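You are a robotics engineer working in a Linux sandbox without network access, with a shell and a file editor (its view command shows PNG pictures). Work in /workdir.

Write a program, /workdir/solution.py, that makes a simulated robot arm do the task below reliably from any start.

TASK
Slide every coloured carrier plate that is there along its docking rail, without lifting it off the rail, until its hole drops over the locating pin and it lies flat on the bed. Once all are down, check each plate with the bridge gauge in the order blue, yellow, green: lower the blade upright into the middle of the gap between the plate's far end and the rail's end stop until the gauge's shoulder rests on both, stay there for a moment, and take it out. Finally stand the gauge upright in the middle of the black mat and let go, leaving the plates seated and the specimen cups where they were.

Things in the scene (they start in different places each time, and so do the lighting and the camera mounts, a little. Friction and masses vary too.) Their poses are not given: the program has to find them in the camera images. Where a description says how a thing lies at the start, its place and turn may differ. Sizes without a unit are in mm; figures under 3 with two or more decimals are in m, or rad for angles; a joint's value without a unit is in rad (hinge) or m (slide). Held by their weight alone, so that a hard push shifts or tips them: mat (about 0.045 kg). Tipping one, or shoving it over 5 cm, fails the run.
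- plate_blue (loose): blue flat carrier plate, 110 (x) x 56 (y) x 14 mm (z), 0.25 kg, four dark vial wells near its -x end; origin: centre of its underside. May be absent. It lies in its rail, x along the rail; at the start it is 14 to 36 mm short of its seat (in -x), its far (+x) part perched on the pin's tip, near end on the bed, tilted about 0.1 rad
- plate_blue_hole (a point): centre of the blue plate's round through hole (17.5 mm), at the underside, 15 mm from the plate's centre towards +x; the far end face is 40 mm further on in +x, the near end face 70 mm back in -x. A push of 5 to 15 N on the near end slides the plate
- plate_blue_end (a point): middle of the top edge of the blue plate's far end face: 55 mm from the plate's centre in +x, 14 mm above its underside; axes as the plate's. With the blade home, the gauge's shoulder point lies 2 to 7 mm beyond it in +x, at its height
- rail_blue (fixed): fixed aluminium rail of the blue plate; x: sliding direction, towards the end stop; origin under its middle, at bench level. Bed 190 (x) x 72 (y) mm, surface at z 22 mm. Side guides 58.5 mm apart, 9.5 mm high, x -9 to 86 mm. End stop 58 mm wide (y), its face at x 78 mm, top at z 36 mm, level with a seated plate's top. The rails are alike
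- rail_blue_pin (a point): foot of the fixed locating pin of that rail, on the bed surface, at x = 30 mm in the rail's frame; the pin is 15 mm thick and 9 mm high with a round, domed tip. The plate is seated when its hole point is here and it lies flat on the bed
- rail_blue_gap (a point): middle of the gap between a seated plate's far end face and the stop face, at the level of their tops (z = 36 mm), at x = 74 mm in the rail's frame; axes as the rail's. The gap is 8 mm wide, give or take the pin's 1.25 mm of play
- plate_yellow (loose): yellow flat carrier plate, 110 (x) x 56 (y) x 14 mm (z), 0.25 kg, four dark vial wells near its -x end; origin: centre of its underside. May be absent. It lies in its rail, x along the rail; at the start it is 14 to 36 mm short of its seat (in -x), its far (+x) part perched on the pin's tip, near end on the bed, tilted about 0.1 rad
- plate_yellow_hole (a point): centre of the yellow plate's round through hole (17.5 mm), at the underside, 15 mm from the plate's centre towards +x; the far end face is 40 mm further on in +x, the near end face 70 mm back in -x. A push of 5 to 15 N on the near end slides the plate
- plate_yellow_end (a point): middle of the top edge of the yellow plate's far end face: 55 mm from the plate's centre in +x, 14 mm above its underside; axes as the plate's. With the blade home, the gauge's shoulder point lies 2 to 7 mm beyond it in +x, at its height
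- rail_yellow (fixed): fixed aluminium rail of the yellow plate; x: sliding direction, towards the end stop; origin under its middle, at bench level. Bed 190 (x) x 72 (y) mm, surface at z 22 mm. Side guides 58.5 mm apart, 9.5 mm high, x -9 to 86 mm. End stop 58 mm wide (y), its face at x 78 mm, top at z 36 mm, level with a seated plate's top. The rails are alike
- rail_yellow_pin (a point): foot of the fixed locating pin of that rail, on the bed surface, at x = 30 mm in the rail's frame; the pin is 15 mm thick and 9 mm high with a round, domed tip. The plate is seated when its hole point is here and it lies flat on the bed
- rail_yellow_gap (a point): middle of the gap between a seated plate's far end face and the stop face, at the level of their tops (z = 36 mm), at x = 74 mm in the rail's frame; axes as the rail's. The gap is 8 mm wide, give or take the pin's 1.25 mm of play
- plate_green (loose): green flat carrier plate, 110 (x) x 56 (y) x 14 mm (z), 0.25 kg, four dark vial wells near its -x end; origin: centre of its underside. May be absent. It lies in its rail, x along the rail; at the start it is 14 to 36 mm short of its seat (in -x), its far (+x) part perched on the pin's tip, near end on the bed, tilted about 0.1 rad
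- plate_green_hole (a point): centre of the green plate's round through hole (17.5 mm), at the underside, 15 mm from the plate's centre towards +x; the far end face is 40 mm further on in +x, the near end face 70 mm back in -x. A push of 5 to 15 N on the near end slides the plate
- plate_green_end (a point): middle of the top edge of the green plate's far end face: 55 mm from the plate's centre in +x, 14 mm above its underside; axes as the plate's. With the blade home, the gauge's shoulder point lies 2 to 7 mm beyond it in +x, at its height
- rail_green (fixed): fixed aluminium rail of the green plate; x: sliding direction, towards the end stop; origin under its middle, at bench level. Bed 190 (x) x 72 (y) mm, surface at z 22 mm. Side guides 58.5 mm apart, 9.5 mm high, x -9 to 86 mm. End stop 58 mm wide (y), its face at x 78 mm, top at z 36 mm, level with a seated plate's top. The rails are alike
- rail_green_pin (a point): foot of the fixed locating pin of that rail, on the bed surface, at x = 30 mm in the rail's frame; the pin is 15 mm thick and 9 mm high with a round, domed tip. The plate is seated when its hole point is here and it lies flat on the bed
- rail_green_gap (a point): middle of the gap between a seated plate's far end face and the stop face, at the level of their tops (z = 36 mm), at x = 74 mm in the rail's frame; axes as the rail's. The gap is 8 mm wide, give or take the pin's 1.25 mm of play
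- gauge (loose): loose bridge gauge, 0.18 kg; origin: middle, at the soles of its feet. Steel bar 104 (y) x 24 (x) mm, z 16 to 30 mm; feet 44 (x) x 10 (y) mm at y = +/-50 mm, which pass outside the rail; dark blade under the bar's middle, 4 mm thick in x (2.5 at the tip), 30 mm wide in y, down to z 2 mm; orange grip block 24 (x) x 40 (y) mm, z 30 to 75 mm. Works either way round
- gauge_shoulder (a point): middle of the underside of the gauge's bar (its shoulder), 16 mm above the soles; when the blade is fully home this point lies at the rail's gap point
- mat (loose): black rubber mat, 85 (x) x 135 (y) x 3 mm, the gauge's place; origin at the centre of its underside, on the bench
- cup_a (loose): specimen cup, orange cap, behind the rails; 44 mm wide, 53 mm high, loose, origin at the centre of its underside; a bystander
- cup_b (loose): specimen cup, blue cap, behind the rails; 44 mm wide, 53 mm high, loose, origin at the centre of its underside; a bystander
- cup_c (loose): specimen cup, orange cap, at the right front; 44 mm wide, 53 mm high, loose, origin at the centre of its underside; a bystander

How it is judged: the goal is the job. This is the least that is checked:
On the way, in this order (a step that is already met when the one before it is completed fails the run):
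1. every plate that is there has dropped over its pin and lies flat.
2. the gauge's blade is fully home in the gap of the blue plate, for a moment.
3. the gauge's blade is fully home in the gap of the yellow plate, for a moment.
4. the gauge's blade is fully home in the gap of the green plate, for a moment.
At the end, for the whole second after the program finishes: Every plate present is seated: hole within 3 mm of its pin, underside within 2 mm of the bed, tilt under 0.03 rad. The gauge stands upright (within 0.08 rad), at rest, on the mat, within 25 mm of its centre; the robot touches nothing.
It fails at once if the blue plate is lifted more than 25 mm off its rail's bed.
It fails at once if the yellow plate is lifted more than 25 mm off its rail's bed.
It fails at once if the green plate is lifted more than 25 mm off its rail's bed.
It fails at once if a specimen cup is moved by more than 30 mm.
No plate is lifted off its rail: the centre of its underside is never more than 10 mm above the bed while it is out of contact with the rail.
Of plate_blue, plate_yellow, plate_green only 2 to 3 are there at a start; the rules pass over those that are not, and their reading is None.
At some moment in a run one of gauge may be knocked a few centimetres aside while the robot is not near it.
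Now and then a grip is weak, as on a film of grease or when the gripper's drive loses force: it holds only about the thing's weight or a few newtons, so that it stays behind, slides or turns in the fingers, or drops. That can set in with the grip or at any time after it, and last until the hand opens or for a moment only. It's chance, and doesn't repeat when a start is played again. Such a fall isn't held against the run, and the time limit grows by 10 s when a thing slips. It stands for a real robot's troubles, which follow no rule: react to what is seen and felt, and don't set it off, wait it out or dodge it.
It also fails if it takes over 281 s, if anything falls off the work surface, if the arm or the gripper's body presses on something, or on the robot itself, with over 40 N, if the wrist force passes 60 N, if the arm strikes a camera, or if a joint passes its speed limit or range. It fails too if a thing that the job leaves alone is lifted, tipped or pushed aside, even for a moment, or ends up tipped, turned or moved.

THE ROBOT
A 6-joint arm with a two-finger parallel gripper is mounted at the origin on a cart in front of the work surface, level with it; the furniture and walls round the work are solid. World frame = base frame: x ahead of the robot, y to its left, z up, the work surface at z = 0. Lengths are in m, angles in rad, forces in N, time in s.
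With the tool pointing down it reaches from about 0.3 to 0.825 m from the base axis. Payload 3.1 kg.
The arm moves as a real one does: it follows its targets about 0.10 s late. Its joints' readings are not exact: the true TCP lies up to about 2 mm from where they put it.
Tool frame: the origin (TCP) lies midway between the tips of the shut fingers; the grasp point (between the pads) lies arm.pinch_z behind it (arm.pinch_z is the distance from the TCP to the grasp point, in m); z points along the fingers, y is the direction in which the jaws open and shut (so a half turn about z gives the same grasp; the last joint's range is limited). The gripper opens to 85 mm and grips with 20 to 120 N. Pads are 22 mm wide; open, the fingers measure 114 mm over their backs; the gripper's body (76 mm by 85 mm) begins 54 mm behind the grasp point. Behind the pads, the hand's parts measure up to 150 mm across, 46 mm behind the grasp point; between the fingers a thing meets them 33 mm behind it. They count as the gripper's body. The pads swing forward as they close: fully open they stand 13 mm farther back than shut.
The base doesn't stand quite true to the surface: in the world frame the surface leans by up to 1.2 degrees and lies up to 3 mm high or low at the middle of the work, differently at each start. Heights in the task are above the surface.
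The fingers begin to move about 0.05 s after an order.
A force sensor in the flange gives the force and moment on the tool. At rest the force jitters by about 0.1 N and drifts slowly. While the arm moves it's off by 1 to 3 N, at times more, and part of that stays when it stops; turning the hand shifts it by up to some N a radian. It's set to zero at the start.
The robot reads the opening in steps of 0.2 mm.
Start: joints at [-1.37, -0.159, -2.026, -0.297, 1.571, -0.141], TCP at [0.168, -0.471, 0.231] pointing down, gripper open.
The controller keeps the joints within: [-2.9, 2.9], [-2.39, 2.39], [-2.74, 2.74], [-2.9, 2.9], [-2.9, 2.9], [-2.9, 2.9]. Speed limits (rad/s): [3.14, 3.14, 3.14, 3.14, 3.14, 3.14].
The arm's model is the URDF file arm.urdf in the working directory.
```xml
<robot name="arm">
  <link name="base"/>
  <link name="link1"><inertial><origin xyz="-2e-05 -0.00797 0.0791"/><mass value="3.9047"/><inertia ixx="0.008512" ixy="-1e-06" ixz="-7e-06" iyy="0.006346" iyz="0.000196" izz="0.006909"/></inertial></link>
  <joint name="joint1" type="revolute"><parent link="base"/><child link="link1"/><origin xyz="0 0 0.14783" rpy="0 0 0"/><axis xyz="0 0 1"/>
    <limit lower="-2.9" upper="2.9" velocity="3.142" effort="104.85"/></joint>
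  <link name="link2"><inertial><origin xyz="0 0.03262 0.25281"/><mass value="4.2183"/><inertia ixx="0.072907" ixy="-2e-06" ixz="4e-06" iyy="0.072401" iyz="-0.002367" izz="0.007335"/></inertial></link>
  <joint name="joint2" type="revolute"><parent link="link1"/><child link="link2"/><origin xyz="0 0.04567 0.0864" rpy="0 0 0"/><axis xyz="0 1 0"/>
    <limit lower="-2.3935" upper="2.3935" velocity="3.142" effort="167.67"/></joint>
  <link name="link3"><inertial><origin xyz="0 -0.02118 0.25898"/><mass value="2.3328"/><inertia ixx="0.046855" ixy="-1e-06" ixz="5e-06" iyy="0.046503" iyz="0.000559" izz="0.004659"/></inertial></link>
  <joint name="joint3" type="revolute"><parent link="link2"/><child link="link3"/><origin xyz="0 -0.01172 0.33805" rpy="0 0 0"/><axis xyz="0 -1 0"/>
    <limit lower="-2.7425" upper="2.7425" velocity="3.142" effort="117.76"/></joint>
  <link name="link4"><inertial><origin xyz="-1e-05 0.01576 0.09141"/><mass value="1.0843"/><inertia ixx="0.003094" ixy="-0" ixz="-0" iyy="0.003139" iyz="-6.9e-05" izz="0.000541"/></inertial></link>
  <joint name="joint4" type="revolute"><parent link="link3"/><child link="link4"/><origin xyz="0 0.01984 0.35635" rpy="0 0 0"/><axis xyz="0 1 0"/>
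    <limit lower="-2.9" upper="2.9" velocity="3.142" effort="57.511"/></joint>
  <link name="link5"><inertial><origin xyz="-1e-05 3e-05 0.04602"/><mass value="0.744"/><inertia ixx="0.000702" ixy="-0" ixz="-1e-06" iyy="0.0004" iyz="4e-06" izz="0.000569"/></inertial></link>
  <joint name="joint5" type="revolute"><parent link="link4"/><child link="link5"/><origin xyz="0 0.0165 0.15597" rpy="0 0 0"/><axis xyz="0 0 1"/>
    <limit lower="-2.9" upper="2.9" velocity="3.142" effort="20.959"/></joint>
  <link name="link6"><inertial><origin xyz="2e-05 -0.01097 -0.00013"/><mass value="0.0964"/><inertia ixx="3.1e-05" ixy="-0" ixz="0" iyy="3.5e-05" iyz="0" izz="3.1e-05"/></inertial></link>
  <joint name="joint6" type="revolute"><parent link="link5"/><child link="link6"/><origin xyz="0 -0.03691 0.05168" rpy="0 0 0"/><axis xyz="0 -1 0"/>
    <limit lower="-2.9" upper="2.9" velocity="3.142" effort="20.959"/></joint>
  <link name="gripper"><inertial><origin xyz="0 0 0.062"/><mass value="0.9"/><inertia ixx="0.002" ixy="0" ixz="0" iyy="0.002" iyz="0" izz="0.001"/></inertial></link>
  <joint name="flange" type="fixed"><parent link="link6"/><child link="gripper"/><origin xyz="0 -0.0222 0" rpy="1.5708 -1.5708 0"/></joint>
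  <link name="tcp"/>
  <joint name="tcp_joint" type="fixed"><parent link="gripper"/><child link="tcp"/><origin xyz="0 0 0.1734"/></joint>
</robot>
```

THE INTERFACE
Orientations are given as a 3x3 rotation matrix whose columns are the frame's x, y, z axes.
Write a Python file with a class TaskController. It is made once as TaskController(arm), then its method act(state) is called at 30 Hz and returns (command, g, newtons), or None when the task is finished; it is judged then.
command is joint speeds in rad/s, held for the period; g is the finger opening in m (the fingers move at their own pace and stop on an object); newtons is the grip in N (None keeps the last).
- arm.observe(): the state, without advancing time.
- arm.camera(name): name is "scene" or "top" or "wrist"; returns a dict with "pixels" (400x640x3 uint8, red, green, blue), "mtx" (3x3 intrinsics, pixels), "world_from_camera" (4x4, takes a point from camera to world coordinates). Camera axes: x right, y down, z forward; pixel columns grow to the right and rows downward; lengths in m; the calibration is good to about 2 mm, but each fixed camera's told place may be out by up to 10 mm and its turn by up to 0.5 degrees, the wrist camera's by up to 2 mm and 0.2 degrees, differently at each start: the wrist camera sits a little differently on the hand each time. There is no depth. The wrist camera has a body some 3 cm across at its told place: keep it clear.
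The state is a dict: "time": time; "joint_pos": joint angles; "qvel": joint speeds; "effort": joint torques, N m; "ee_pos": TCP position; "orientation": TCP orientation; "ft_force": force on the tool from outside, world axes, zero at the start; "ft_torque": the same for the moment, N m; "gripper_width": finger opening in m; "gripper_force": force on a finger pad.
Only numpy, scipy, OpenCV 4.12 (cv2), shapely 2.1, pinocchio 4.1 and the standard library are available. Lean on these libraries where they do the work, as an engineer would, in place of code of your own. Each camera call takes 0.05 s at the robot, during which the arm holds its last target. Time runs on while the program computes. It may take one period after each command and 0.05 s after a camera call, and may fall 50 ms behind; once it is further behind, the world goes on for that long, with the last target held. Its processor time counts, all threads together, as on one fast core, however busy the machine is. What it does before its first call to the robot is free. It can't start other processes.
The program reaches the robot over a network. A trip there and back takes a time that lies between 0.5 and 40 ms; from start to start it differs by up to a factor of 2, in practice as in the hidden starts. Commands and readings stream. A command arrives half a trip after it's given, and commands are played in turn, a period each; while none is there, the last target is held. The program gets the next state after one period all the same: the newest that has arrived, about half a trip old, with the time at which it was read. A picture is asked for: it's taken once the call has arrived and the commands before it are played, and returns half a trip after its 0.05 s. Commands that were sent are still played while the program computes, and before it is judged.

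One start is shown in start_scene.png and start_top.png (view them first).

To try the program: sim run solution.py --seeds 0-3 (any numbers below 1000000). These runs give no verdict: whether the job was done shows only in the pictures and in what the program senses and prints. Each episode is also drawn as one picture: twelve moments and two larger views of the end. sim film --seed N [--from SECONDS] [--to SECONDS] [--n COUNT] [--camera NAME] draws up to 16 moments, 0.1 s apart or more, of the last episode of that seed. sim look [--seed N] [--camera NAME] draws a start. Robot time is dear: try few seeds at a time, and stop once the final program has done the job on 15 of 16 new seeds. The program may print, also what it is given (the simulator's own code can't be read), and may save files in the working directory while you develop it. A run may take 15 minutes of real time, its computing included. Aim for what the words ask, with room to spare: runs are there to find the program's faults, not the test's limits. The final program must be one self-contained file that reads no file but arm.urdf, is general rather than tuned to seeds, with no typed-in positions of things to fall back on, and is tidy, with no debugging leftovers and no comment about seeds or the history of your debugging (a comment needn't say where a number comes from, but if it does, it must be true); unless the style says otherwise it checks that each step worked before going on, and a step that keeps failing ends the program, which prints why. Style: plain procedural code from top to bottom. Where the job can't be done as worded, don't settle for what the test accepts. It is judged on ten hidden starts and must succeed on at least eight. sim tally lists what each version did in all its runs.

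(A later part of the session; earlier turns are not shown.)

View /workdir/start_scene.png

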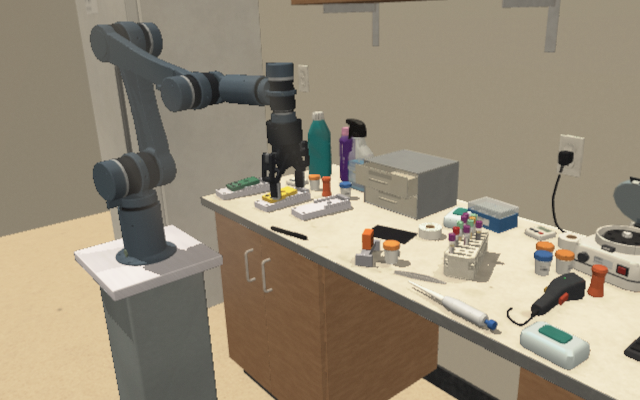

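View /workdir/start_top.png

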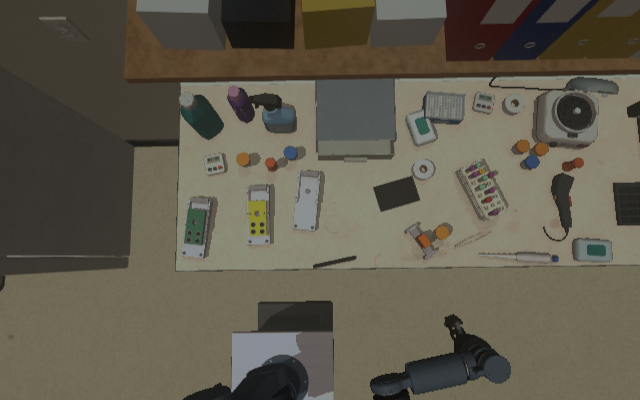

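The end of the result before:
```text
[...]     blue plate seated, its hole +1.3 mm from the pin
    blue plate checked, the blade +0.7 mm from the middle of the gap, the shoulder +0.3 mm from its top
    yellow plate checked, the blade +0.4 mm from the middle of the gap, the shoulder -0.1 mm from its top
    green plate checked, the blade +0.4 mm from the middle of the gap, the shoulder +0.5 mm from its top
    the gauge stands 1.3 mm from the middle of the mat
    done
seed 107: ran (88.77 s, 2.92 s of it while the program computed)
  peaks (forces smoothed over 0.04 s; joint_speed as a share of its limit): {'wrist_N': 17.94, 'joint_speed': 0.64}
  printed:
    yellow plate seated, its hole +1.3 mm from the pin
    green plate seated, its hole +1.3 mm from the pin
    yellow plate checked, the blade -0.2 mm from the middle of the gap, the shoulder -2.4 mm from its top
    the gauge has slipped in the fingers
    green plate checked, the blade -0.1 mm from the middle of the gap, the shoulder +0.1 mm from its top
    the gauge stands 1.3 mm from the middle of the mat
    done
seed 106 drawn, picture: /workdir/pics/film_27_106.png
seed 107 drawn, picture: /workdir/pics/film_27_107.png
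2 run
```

```bash
cd /workdir; grep -n "STAND_BACK\|^GIVE" solution.py; sed -n 1,120p solution.py; ls pics | tail -30
```

```bash
cd /workdir; sim tally | tail -30
```

```text
60:STAND_BACK = 45 * MM            # the gauge comes down and goes up this far short of a gap
61:GIVE = 0.4 * MM                 # aimed short, as the arm yields forwards when the shoulder lands
62:MAT_STAND_BACK = 20 * MM        # and this far short of the mat's middle
760:        yield from carry(robot, robot.mat @ pose(-MAT_STAND_BACK) if goal is None else goal)
774:    spot = robot.mat @ pose(-MAT_STAND_BACK / 2)
861:            yield from move(robot, pose(-STAND_BACK) @ planned(robot), speed=0.05)
893:    view = yield from bring_gauge(robot, home @ pose(-STAND_BACK, 0, RISE))
917:        yield from move(robot, shifted(planned(robot), -STAND_BACK * home[:3, 0]), speed=0.05)
953:        if (yield from bring_gauge(robot, above @ pose(-MAT_STAND_BACK))) is not None:
"""Seat the carrier plates on their pins, check each with the bridge gauge, park the gauge on the mat.

The overhead camera gives rough places. The wrist camera gives exact poses, by fitting each part's
edges. Contacts are felt with the force sensor. Every routine that moves the arm is a generator
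that yields one command per period, so the job reads from top to bottom in do_job().
Poses are 4x4 matrices; lengths are in m.
"""
from itertools import product
from types import SimpleNamespace

import cv2
import numpy as np
import pinocchio as pin
from scipy.ndimage import map_coordinates
from scipy.optimize import least_squares

cv2.setNumThreads(1)

MM = 1e-3
PERIOD = 1 / 30
LAG = 0.1                       # s by which the arm follows its targets
ORDER = ("blue", "yellow", "green")

# Rail, in its own frame. The screws (x, y, z, radius) were measured in wrist pictures.
BED_Z = 22 * MM
TOP_Z = 36 * MM
STOP_X = 78 * MM
SEAT_X = 15 * MM                # of a seated plate's centre
PLAY = 1.25 * MM
GUIDE_SCREWS = np.array([(x, y, 31.6, 1.8) for x in (3.9, 70) for y in (-32.6, 32.6)]) * MM
BED_SCREWS = np.array([(-85.6, y, 22.2, 4.8) for y in (-27.1, 27.1)]) * MM

# Plate, in its own frame. The wells were measured in wrist pictures.
PLATE_BOX = np.array([(-55, -28, 0), (55, 28, 14)]) * MM
WELLS = np.array([(x, y, 14.2, 6.6) for x in (-42.1, -20.1) for y in (-14, 14)]) * MM

# Gauge, in its own frame: the grip block, then the bar and the two feet.
SHOULDER_Z = 16 * MM
BLADE_DEPTH = 14 * MM
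BLOCK_BOX = np.array([(-12, -20, 30), (12, 20, 75)]) * MM
BLOCK_CENTRE = BLOCK_BOX.mean(axis=0)
BLOCK_ROUNDING = 4 * MM
STEEL_BOXES = np.array([[(-12, -45, 16), (12, 45, 30)],
                        [(-22, -55, 0), (22, -45, 30)],
                        [(-22, 45, 0), (22, 55, 30)]]) * MM

MAT_BOX = np.array([(-42.5, -67.5, 0), (42.5, 67.5, 3)]) * MM

# Per colour: hue range in degrees, and the mix of red, green and blue in which it stands out.
HUES = {"blue": (195, 245), "yellow": (38, 72), "green": (85, 195), "orange": (8, 50)}
MIXES = {"blue": (-1, 0, 1), "yellow": (0.5, 0.5, -1), "green": (-1, 1, 0), "orange": (1, -0.9, -0.1)}
BENCH_TINT = np.array([1.0, 0.96, 0.89], np.float32)

FINGER_HALF_WIDTH = 11 * MM
GRIP_NEWTONS = 60.0
OPEN = 58 * MM                  # clears the block, and keeps the fingers within the gauge's outline
CLEAR_Z = 0.095                 # what hangs lowest passes over rails, cups and vials at this height
LOOK_Z = 0.135                  # fingertips clear a gauge that stands on a rail
RISE = BLADE_DEPTH + 8 * MM     # of the gauge from home, to have the blade clear of the plate
STAND_BACK = 45 * MM            # the gauge comes down and goes up this far short of a gap
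GIVE = 0.4 * MM                 # aimed short, as the arm yields forwards when the shoulder lands
MAT_STAND_BACK = 20 * MM        # and this far short of the mat's middle


class Failure(Exception):
    """A step that kept failing."""


# ---------------------------------------------------------------- poses

def pose(x=0.0, y=0.0, z=0.0, rx=0.0, ry=0.0, rz=0.0):
    """Pose from a shift and a rotation vector."""
    result = np.eye(4)
    result[:3, :3] = pin.exp3(np.array([rx, ry, rz], float))
    result[:3, 3] = x, y, z
    return result


def between(a, b):
    """Pose of b in the frame of a."""
    return np.linalg.solve(a, b)


def apply(frame, points):
    return np.asarray(points) @ frame[:3, :3].T + frame[:3, 3]


def shifted(frame, shift):
    return pose(*shift) @ frame


def at_height(frame, height):
    return shifted(frame, (0, 0, height - frame[2, 3]))


def heading(frame):
    return np.arctan2(frame[1, 0], frame[0, 0])


def bearing(frame):
    return np.arctan2(frame[1, 3], frame[0, 3])


def wrap(angle):
    return (angle + np.pi) % (2 * np.pi) - np.pi


def lean(frame):
    """Angle between a frame's z axis and that of its parent."""
    return np.arccos(np.clip(frame[2, 2], -1, 1))


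def level_frame(bench, point, yaw):
    """Frame at a point, parallel to the bench and turned by yaw."""
    frame = bench @ pose(rz=yaw - heading(bench))
    frame[:3, 3] = point
    return frame


# ---------------------------------------------------------------- pictures
film_19_15.png
film_21_104.png
film_21_105.png
film_24_102.png
film_24_103.png
film_25_100.png
film_25_101.png
film_27_106.png
film_27_107.png
film_2_0.png
film_3_0.png
film_4_4.png
film_5_4.png
film_6_2.png
film_7_2.png
film_8_21.png
film_9_20.png
look_1.png
look_2.png
look_3.png
look_4.png
look_5.png
look_6.png
look_7.png
look_8.png
part_0_4.png
part_1_4.png
part_2_20.png
part_3_12.png
part_4_15.png
```

```text
versions 1-4: 4 runs
version 5, dev.py: 2 runs, on seeds 2,4; peak wrist force 23 N, highest fall 1 mm, largest shift of a thing to be left alone 0 mm
version 6, dev.py: 2 runs, on seeds 2,21; peak wrist force 20 N, highest fall 1 mm, largest shift of a thing to be left alone 0 mm
version 7, dev.py: 3 runs, on seeds 2,17,20; peak wrist force 22 N, highest fall 1 mm, largest shift of a thing to be left alone 7 mm
version 8, devC.py: 1 runs, on seeds 15; peak wrist force 18 N, highest fall 34 mm, largest shift of a thing to be left alone 0 mm
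version 9, devB.py: 1 runs, on seeds 13; peak wrist force 18 N, highest fall 65 mm, largest shift of a thing to be left alone 0 mm
version 10, devA.py: 1 runs, on seeds 12; peak wrist force 16 N, highest fall 49 mm, largest shift of a thing to be left alone 0 mm
version 11, devB.py: 1 runs, on seeds 13; peak wrist force 15 N, highest fall 75 mm, largest shift of a thing to be left alone 0 mm
version 12, devC.py: 1 runs, on seeds 15; peak wrist force 21 N, highest fall 33 mm, largest shift of a thing to be left alone 0 mm
version 13, devC.py: 1 runs, on seeds 15; peak wrist force 42 N, highest fall 40 mm, largest shift of a thing to be left alone 0 mm
version 14, devB.py: 1 runs, on seeds 13; peak wrist force 18 N, highest fall 56 mm, largest shift of a thing to be left alone 0 mm
version 15, devC.py: 1 runs, on seeds 15; peak wrist force 18 N, highest fall 33 mm, largest shift of a thing to be left alone 0 mm
version 16, solution.py as it stands: 8 runs, on seeds 100-107; peak wrist force 22 N, highest fall 1 mm, largest shift of a thing to be left alone 0 mm
```

```bash
cd /workdir; sed -n 560,1014p solution.py
```

View /workdir/pics/film_27_107.png

```text
    for target in waypoints:
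        for frame in [*straight_line(tool_pose(joints), target, 1.0)][::3] + [target]:
            try:
                joints = joints_for(frame, joints)
            except Failure:
                return False
            if DATA.oMi[4].translation[2] < 0.1 or (frame @ robot.camera_mount)[2, 3] < 0.078:
                return False
            if not 0.35 < -joints[2] < 2.69 or np.sin(joints[4]) < 0.3 or abs(joints[5]) > 2.8:
                return False
    return True


def move(robot, target, speed=0.2):
    load = np.linalg.norm(robot.state["ft_force"])
    for frame in straight_line(planned(robot), target, speed):
        yield from go_to(robot, joints_for(frame, robot.goal))
        if np.linalg.norm(robot.state["ft_force"]) > load + 30:
            raise Failure("the hand has run into something")


def converge(robot):
    """Wait, for a while at the most, until joint friction has let the tool arrive where it was sent."""
    for _ in range(12):
        if apart(measured(robot), planned(robot)) < 0.6 * MM:
            break
        yield from wait(robot, 0.2)


def travel(robot, target, height):
    """To a tool pose: up, across at no less than a given height, and down."""
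    start = planned(robot)
    if start[2, 3] < height - 2 * MM:
        yield from move(robot, at_height(start, height))
    if target[2, 3] < height - 2 * MM:
        yield from move(robot, at_height(target, height))
    yield from move(robot, target)


def creep(robot, direction, distance, limit, speed=0.012):
    """Creep along a direction until the force against it has risen by limit. True if it has.

    On contact the orders that the arm has yet to follow are taken back, so the force stays near limit.
    """
    rest = yield from wait(robot, 0.4)
    start = planned(robot)
    for gone in np.arange(0, distance, speed * PERIOD) + speed * PERIOD:
        yield from go_to(robot, joints_for(shifted(start, gone * direction), robot.goal))
        force = robot.state["ft_force"] - rest
        if -force @ direction > limit or np.linalg.norm(force) > limit + 10:
            yield from go_to(robot, joints_for(shifted(start, (gone - LAG * speed) * direction), robot.goal))
            return True
    return False


def set_fingers(robot, opening):
    """Order an opening and wait until the fingers have stopped."""
    robot.opening = opening
    yield from wait(robot, 0.2)
    for _ in range(20):
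        before = robot.state["gripper_width"]
        yield from wait(robot, 0.13)
        if abs(robot.state["gripper_width"] - before) < 0.3 * MM:
            break


def camera_over(robot, place, height, yaw):
    """Tool pose, pointing down, that has the wrist camera above a frame's origin."""
    x, y, _ = robot.camera_mount[:3, 3]
    return pose(*place[:2, 3], height, rz=yaw) @ DOWN @ pose(-x, -y)


def facing_away(frame, grip):
    """Of a frame and its half turn, the one for which the tool at grip has its camera on the far side."""
    return max((frame, frame @ pose(rz=np.pi)), key=lambda way: np.cos(heading(way @ grip)))


# ---------------------------------------------------------------- seating a plate

def survey_plate(robot, colour, rough):
    """Poses of a rail and of its plate, from a wrist picture taken over them."""
    for x, height in ((0.012, 0.095), (-0.015, 0.11), (0.005, 0.13)):
        yield from travel(robot, camera_over(robot, rough @ pose(x), height, heading(rough) - np.pi / 2), CLEAR_Z)
        view = yield from look(robot)
        plate = fit_plate(view, colour, rough)
        rail = None if plate is None else fit_rail(view, plate)
        if rail is not None:
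            return view, rail, plate
    raise Failure(f"cannot make out the {colour} plate and its rail")


def push_plate(robot, rail, plate, newtons):
    """Feel for the bed behind a plate, then slide the plate along until the pin stops it."""
    near_end = apply(between(rail, plate), (PLATE_BOX[0, 0], 0, PLATE_BOX[1, 2]))[0]
    to_go = SEAT_X + PLAY + PLATE_BOX[0, 0] - near_end
    standoff = 6 * MM
    along, up = rail[:3, 0], rail[:3, 2]
    robot.opening = 0.0
    yield from travel(robot, rail @ pose(near_end - standoff - FINGER_HALF_WIDTH, 0, BED_Z + 0.02) @ DOWN, 0.08)
    yield from creep(robot, -up, 13 * MM, 6, speed=0.025)
    yield from creep(robot, -up, 14 * MM, 4, speed=0.007)
    height = between(rail, measured(robot))[2, 3] - BED_Z
    yield from move(robot, shifted(measured(robot), 5 * MM * up))
    if abs(height) < 6 * MM:
        if not (yield from creep(robot, along, standoff + to_go - 5 * MM, 18)):
            yield from creep(robot, along, 11 * MM, newtons, speed=0.005)
    yield from move(robot, shifted(planned(robot), -6 * MM * along))


def seat_plate(robot, colour, rough):
    """Push a plate until it is seen to be seated. Returns the poses of its rail and of itself."""
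    for newtons in (6, 12, 18, None):
        view, rail, plate = yield from survey_plate(robot, colour, rough)
        in_rail = between(rail, plate)
        if -PLAY < in_rail[0, 3] - SEAT_X < 2 * PLAY and abs(in_rail[2, 0]) < 0.04:
            flat = rail @ pose(*in_rail[:2, 3], BED_Z, rz=heading(in_rail))
            return rail, fit_pose([view], plate_model(colour), flat, (2, 2, 0.05), (0.001, 0.001, 0.02), (2, 2))[0]
        if newtons is not None:
            yield from push_plate(robot, rail, plate, newtons)
            rough = rail @ pose(SEAT_X, 0, TOP_Z)
    raise Failure(f"the {colour} plate does not drop over its pin")


# ---------------------------------------------------------------- finding and taking the gauge

def look_at(robot, place, height, side=0.0):
    """Wrist picture that has a place ahead of the fingers."""
    yield from travel(robot, camera_over(robot, shifted(place, (0.015, side, 0)), height, 0.0), LOOK_Z)
    return (yield from look(robot))


def survey_gauge(robot, place):
    """Pose of the gauge whose block is at a place, from two wrist pictures, or None."""
    views = []
    for side in (-0.03, 0.03):
        views.append((yield from look_at(robot, place, LOOK_Z, side)))
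    blocks = spot_blocks(views[0], place)
    return fit_gauge(views, blocks[0]) if blocks else None


def find_gauge(robot):
    """Pose of the loose gauge. Looks where it last was, then asks the overhead camera."""
    places = [robot.gauge_place]
    for _ in range(3):
        for place in places:
            view = yield from look_at(robot, place, 0.19)
            for block in spot_blocks(view, place)[:3]:
                gauge = fit_gauge([view], block)
                if gauge is not None:
                    gauge = yield from survey_gauge(robot, gauge @ pose(*BLOCK_CENTRE))
                if gauge is not None:
                    robot.gauge_place = gauge @ pose(*BLOCK_CENTRE)
                    return gauge
        yield from travel(robot, robot.home, robot.home[2, 3])
        yield from wait(robot, 0.3)
        places = [block.frame for block in spot_blocks(take_view(robot, "top"))[:3]]
    raise Failure("cannot find the gauge")


def close_on(robot, tool, opening):
    """Come in along the fingers to a tool pose and close. True if something is between the pads."""
    robot.opening = opening
    yield from travel(robot, tool @ pose(z=-0.04), LOOK_Z)
    if (yield from creep(robot, tool[:3, 2], 0.04, 6, speed=0.025)):
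        yield from move(robot, measured(robot) @ pose(z=-2 * MM))
    yield from wait(robot, 0.2)
    yield from set_fingers(robot, 0.0)
    return not fingers_empty(robot)


def let_go(robot):
    """Open the fingers and draw them back."""
    robot.held = None
    yield from set_fingers(robot, OPEN)
    yield from move(robot, planned(robot) @ pose(z=-0.05))


def set_down(robot, drop):
    """Lower the held gauge, by drop at the most, until it stands, and let go."""
    if not fingers_empty(robot):
        yield from creep(robot, -robot.bench[:3, 2], drop, 3.5)
    yield from let_go(robot)


def holding_at(robot, gauge):
    """Tool pose that has the held gauge at a pose."""
    return gauge @ np.linalg.inv(robot.held)


def carry(robot, target):
    """Take the held gauge up and across until it hangs above a pose. Returns the pose it hangs at."""
    above = at_height(target, CLEAR_Z)
    tool = holding_at(robot, above)
    yield from travel(robot, tool, tool[2, 3])
    return above


def return_to_mat(robot, goal=None):
    """Put a gauge that is held in a doubtful way down on the mat, by feel."""
    if not fingers_empty(robot):
        yield from carry(robot, robot.mat @ pose(-MAT_STAND_BACK) if goal is None else goal)
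    yield from set_down(robot, CLEAR_Z + 0.02)


def plan_righting(robot, gauge, may_lay):
    """How to get an awkwardly placed gauge onto the mat: (tool pose, opening, pose to put it in), or None.

    The jaws close along the block's more level axis. The gauge's tilt is shared between the hand that
    picks it up and the hand that stands it down; leaning little, and not towards the wall, is preferred.
    With may_lay, as a last resort it is laid on the mat, turned so that it can be stood up from there.
    """
    up = gauge[2, :3]
    across_y = abs(up[0]) + 0.1 > abs(up[1])
    tilt = np.array([0, np.arctan2(up[0], up[2]), 0] if across_y else [-np.arctan2(up[1], up[2]), 0, 0])
    spot = robot.mat @ pose(-MAT_STAND_BACK / 2)
    options = [(share, spot @ pose(rz=yaw), 0.2 * abs(np.sin(yaw)))
               for share in (0.4, 0.5, 0.6, 0.7) for yaw in np.arange(8) * np.pi / 4]
    if across_y and may_lay:
        for way in (-2.3, -2.0, 2.0, 2.3):
            yaw = way + np.pi * (up[0] > 0)
            lying = pose(*spot[:3, 3], rz=yaw) @ pose(0, 0, 0.02, *-tilt) @ pose(z=-BLOCK_BOX[0, 2])
            if plan_righting(robot, lying, may_lay=False):
                options.append((1.0, lying, 10.0 - abs(way)))
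    plans = []
    for (share, goal, cost), flip in product(options, (0, np.pi)):
        hand = pose(*BLOCK_CENTRE, *(share * tilt)) @ pose(rz=flip + (0 if across_y else np.pi / 2))
        cost += sum(lean(frame) ** 2 + max(frame[0, 2], 0) for frame in (gauge @ hand, goal @ hand))
        plans.append((cost, gauge @ hand @ DOWN, goal, goal @ hand @ DOWN))
    for _, pick, goal, put in sorted(plans, key=lambda plan: plan[0]):
        if reachable(robot, [at_height(pick @ pose(z=-0.04), LOOK_Z), pick, shifted(pick, (0, 0, 0.1)),
                             shifted(put, (0, 0, CLEAR_Z)), put, put @ pose(z=-0.05)]):
            return pick, OPEN if across_y else OPEN - 16 * MM, goal
    return None


def right_gauge(robot, gauge):
    """Move a gauge that cannot be gripped in the usual way to the mat."""
    print("the gauge has toppled or stands awkwardly: moving it to the mat")
    plan = plan_righting(robot, gauge, may_lay=False) or plan_righting(robot, gauge, may_lay=True)
    if plan is None:
        raise Failure("the gauge lies where the hand cannot pick it up")
    tool, opening, goal = plan
    if (yield from close_on(robot, tool, opening)):
        robot.held = between(measured(robot), gauge)
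        yield from move(robot, shifted(planned(robot), (0, 0, 0.1)), speed=0.06)
    yield from return_to_mat(robot, goal)


def grip_gauge(robot):
    """Find the gauge and close the fingers on its block. Sets robot.held if that worked."""
    robot.opening = OPEN
    gauge = facing_away((yield from find_gauge(robot)), GRIP)
    tilt = lean(between(robot.bench, gauge))
    if tilt < 0.07:
        gauge = level_frame(robot.bench, apply(gauge, BLOCK_CENTRE), heading(gauge)) @ pose(*-BLOCK_CENTRE)
    tool = gauge @ GRIP
    if tilt > 0.35 or not reachable(robot, [at_height(tool @ pose(z=-0.04), LOOK_Z), tool]):
        yield from right_gauge(robot, gauge)
        return
    if (yield from close_on(robot, tool, OPEN)):
        short = between(tool, measured(robot))[2, 3]
        robot.held = fit_held(take_view(robot, "wrist"), measured(robot), pose(z=-short) @ np.linalg.inv(GRIP))
    if robot.held is None:
        print("missed the gauge")
        yield from let_go(robot)


def check_grip(robot, view):
    """Judge the grip from a wrist picture, "firm", "slipped" or "lost". Refines or renews robot.held."""
    held = None if fingers_empty(robot) else fit_held(view, measured(robot), robot.held)
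    if held is None:
        print("lost hold of the gauge")
        return "lost"
    change = between(robot.held, held)
    if abs(change[0, 3]) < 1.8 * MM and abs(change[2, 3]) < 3.5 * MM and lean(change) < 0.04:
        robot.held = robot.held @ pin.exp6(0.4 * pin.log6(change).vector).homogeneous
        return "firm"
    print("the gauge has slipped in the fingers")
    robot.held = held
    return "slipped"


def raise_gauge(robot):
    """Raise the gauge a little. If it does not come along, put it back and let go, for a new grip."""
    yield from move(robot, shifted(planned(robot), RISE * robot.bench[:3, 2]), speed=0.022)
    grip = check_grip(robot, (yield from look(robot)))
    if grip == "lost":
        yield from return_to_mat(robot)
    elif grip == "slipped":
        yield from set_down(robot, RISE)


def take_gauge(robot):
    """Have the gauge firmly in the fingers and clear of what it stood on."""
    for _ in range(6):
        if robot.held is not None:
            return
        yield from grip_gauge(robot)
        if robot.held is not None:
            yield from raise_gauge(robot)
        if robot.held is not None and any(apart(planned(robot), gap) < 0.02 for gap in robot.gaps):
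            yield from move(robot, pose(-STAND_BACK) @ planned(robot), speed=0.05)
    if robot.held is None:
        raise Failure("cannot get a firm grip on the gauge")


def steady_at(robot, target, speed=0.2):
    """Bring the held gauge to a nearby pose, making up for slips. Returns a picture, or None if it is lost."""
    for _ in range(4):
        yield from move(robot, holding_at(robot, target), speed)
        view = yield from look(robot)
        grip = check_grip(robot, view)
        if grip == "firm":
            return view
        if grip == "lost":
            break
    yield from return_to_mat(robot)
    return None


def bring_gauge(robot, target):
    """Carry the held gauge to a pose. Returns a picture from there, or None if it is lost."""
    above = yield from carry(robot, target)
    if (yield from steady_at(robot, above)) is None:
        return None
    return (yield from steady_at(robot, target))


# ---------------------------------------------------------------- checking a gap, parking the gauge

def gauge_gap(robot, colour, rail, plate):
    """Lower the blade into a gap until the shoulder rests, stay, and take it out. True if it was home."""
    home = gap_frame(robot.bench, rail, plate) @ pose(z=-SHOULDER_Z)
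    view = yield from bring_gauge(robot, home @ pose(-STAND_BACK, 0, RISE))
    if view is None:
        return False
    home = gap_frame(robot.bench, *refit_gap(view, colour, rail, plate)) @ pose(z=-SHOULDER_Z)
    if (yield from steady_at(robot, home @ pose(-GIVE, 0, RISE), speed=0.035)) is None:
        return False
    yield from converge(robot)

    pressed = yield from creep(robot, -home[:3, 2], RISE + 7 * MM, 3.5)
    yield from wait(robot, 1.0)
    grip = check_grip(robot, take_view(robot, "wrist"))
    error = between(home, measured(robot) @ robot.held)
    is_home = grip != "lost" and (np.abs(error[:3, 3]) < np.array([2.5, 5, 4]) * MM).all() and lean(error) < 0.04
    if is_home:
        print(f"{colour} plate checked, the blade {error[0, 3] / MM:+.1f} mm from the middle of the gap, "
              f"the shoulder {error[2, 3] / MM:+.1f} mm from its top")

    if is_home and (grip == "slipped" or not pressed):
        print("the grip is weak: leaving the gauge in the gap to grip it anew")
        yield from let_go(robot)
        yield from take_gauge(robot)
        return True
    yield from raise_gauge(robot)
    if robot.held is not None:
        yield from move(robot, shifted(planned(robot), -STAND_BACK * home[:3, 0]), speed=0.05)
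    return is_home


def check_plate(robot, colour, rail, plate):
    """Gauge a plate's gap. If the blade twice fails to go home, the gauge is gripped anew."""
    for attempt in range(5):
        yield from take_gauge(robot)
        if (yield from gauge_gap(robot, colour, rail, plate)):
            return
        print(f"the blade did not get home at the {colour} plate")
        if attempt % 2 and robot.held is not None:
            yield from return_to_mat(robot)
    raise Failure(f"the blade does not go home in the gap of the {colour} plate")


def survey_mat(robot, rough):
    """Frame in the middle of the mat's top, from a wrist picture."""
    for height in (0.16, 0.19):
        view = yield from look_at(robot, rough, height)
        seen = spot_mat(view)
        if seen is not None and apart(seen, rough) < 0.06:
            rough = seen
        x, y, _ = between(robot.bench, rough)[:3, 3]
        guess = level_frame(robot.bench, apply(robot.bench, (x, y, 0)), heading(rough))
        mat, support = fit_pose([view], mat_model, guess, (10, 10, 1), (0.001, 0.001, 0.1), (12, 8, 4, 2))
        if support[0] > 0.4:
            return facing_away(mat, pose()) @ pose(z=MAT_BOX[1, 2])
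    raise Failure("cannot make out the mat")


def park_gauge(robot):
    """Stand the gauge in the middle of the mat, and see that it stands there."""
    for _ in range(4):
        yield from take_gauge(robot)
        above = robot.mat @ pose(z=0.01)
        if (yield from bring_gauge(robot, above @ pose(-MAT_STAND_BACK))) is not None:
            yield from move(robot, holding_at(robot, above), speed=0.03)
            yield from set_down(robot, 0.016)
        robot.mat = yield from survey_mat(robot, robot.mat)
        gauge = yield from find_gauge(robot)
        if apart(gauge, robot.mat) < 10 * MM and lean(between(robot.mat, gauge)) < 0.06:
            print(f"the gauge stands {apart(gauge, robot.mat) / MM:.1f} mm from the middle of the mat")
            return
    raise Failure("the gauge does not stand in the middle of the mat")


# ---------------------------------------------------------------- the job

def do_job(robot):
    robot.goal = np.array(robot.state["joint_pos"])
    robot.home = measured(robot)
    robot.camera_mount = between(robot.home, take_view(robot, "wrist").camera)

    view = take_view(robot, "top")
    spotted = {colour: spot_plate(view, colour) for colour in ORDER}
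    plates = {colour: top for colour, top in spotted.items() if top is not None}
    mat, blocks = spot_mat(view), spot_blocks(view)
    if len(plates) < 2 or mat is None or not blocks:
        raise Failure("the overhead picture does not show two plates, the mat and the gauge")
    robot.gauge_place = blocks[0].frame

    nearest_first = sorted(plates, key=lambda colour: apart(plates[colour], robot.home))
    first = plates[nearest_first[0]]
    yield from move(robot, camera_over(robot, first, 0.17, heading(first) - np.pi / 2))
    yield from wait(robot, 1.2)
    robot.goal = np.array(robot.state["joint_pos"])     # only now have the joints caught up with their targets

    seated = {}
    for colour in nearest_first:
        seated[colour] = yield from seat_plate(robot, colour, plates[colour])
        print(f"{colour} plate seated, its hole {(between(*seated[colour])[0, 3] - SEAT_X) / MM:+.1f} mm from the pin")
    robot.bench = fit_bench([rail for rail, _ in seated.values()])
    robot.gaps = [gap_frame(robot.bench, *parts) for parts in seated.values()]

    robot.mat = yield from survey_mat(robot, mat)
    for colour in plates:
        yield from check_plate(robot, colour, *seated[colour])

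    yield from park_gauge(robot)
    print("done")


def run(robot):
    try:
        yield from do_job(robot)
    except Failure as reason:
        print(f"stopped: {reason}")


class TaskController:
    def __init__(self, arm):
        self.robot = SimpleNamespace(arm=arm, state=None, opening=0.0, held=None)
        self.commands = run(self.robot)

    def act(self, state):
        self.robot.state = state
        return next(self.commands, None)
```

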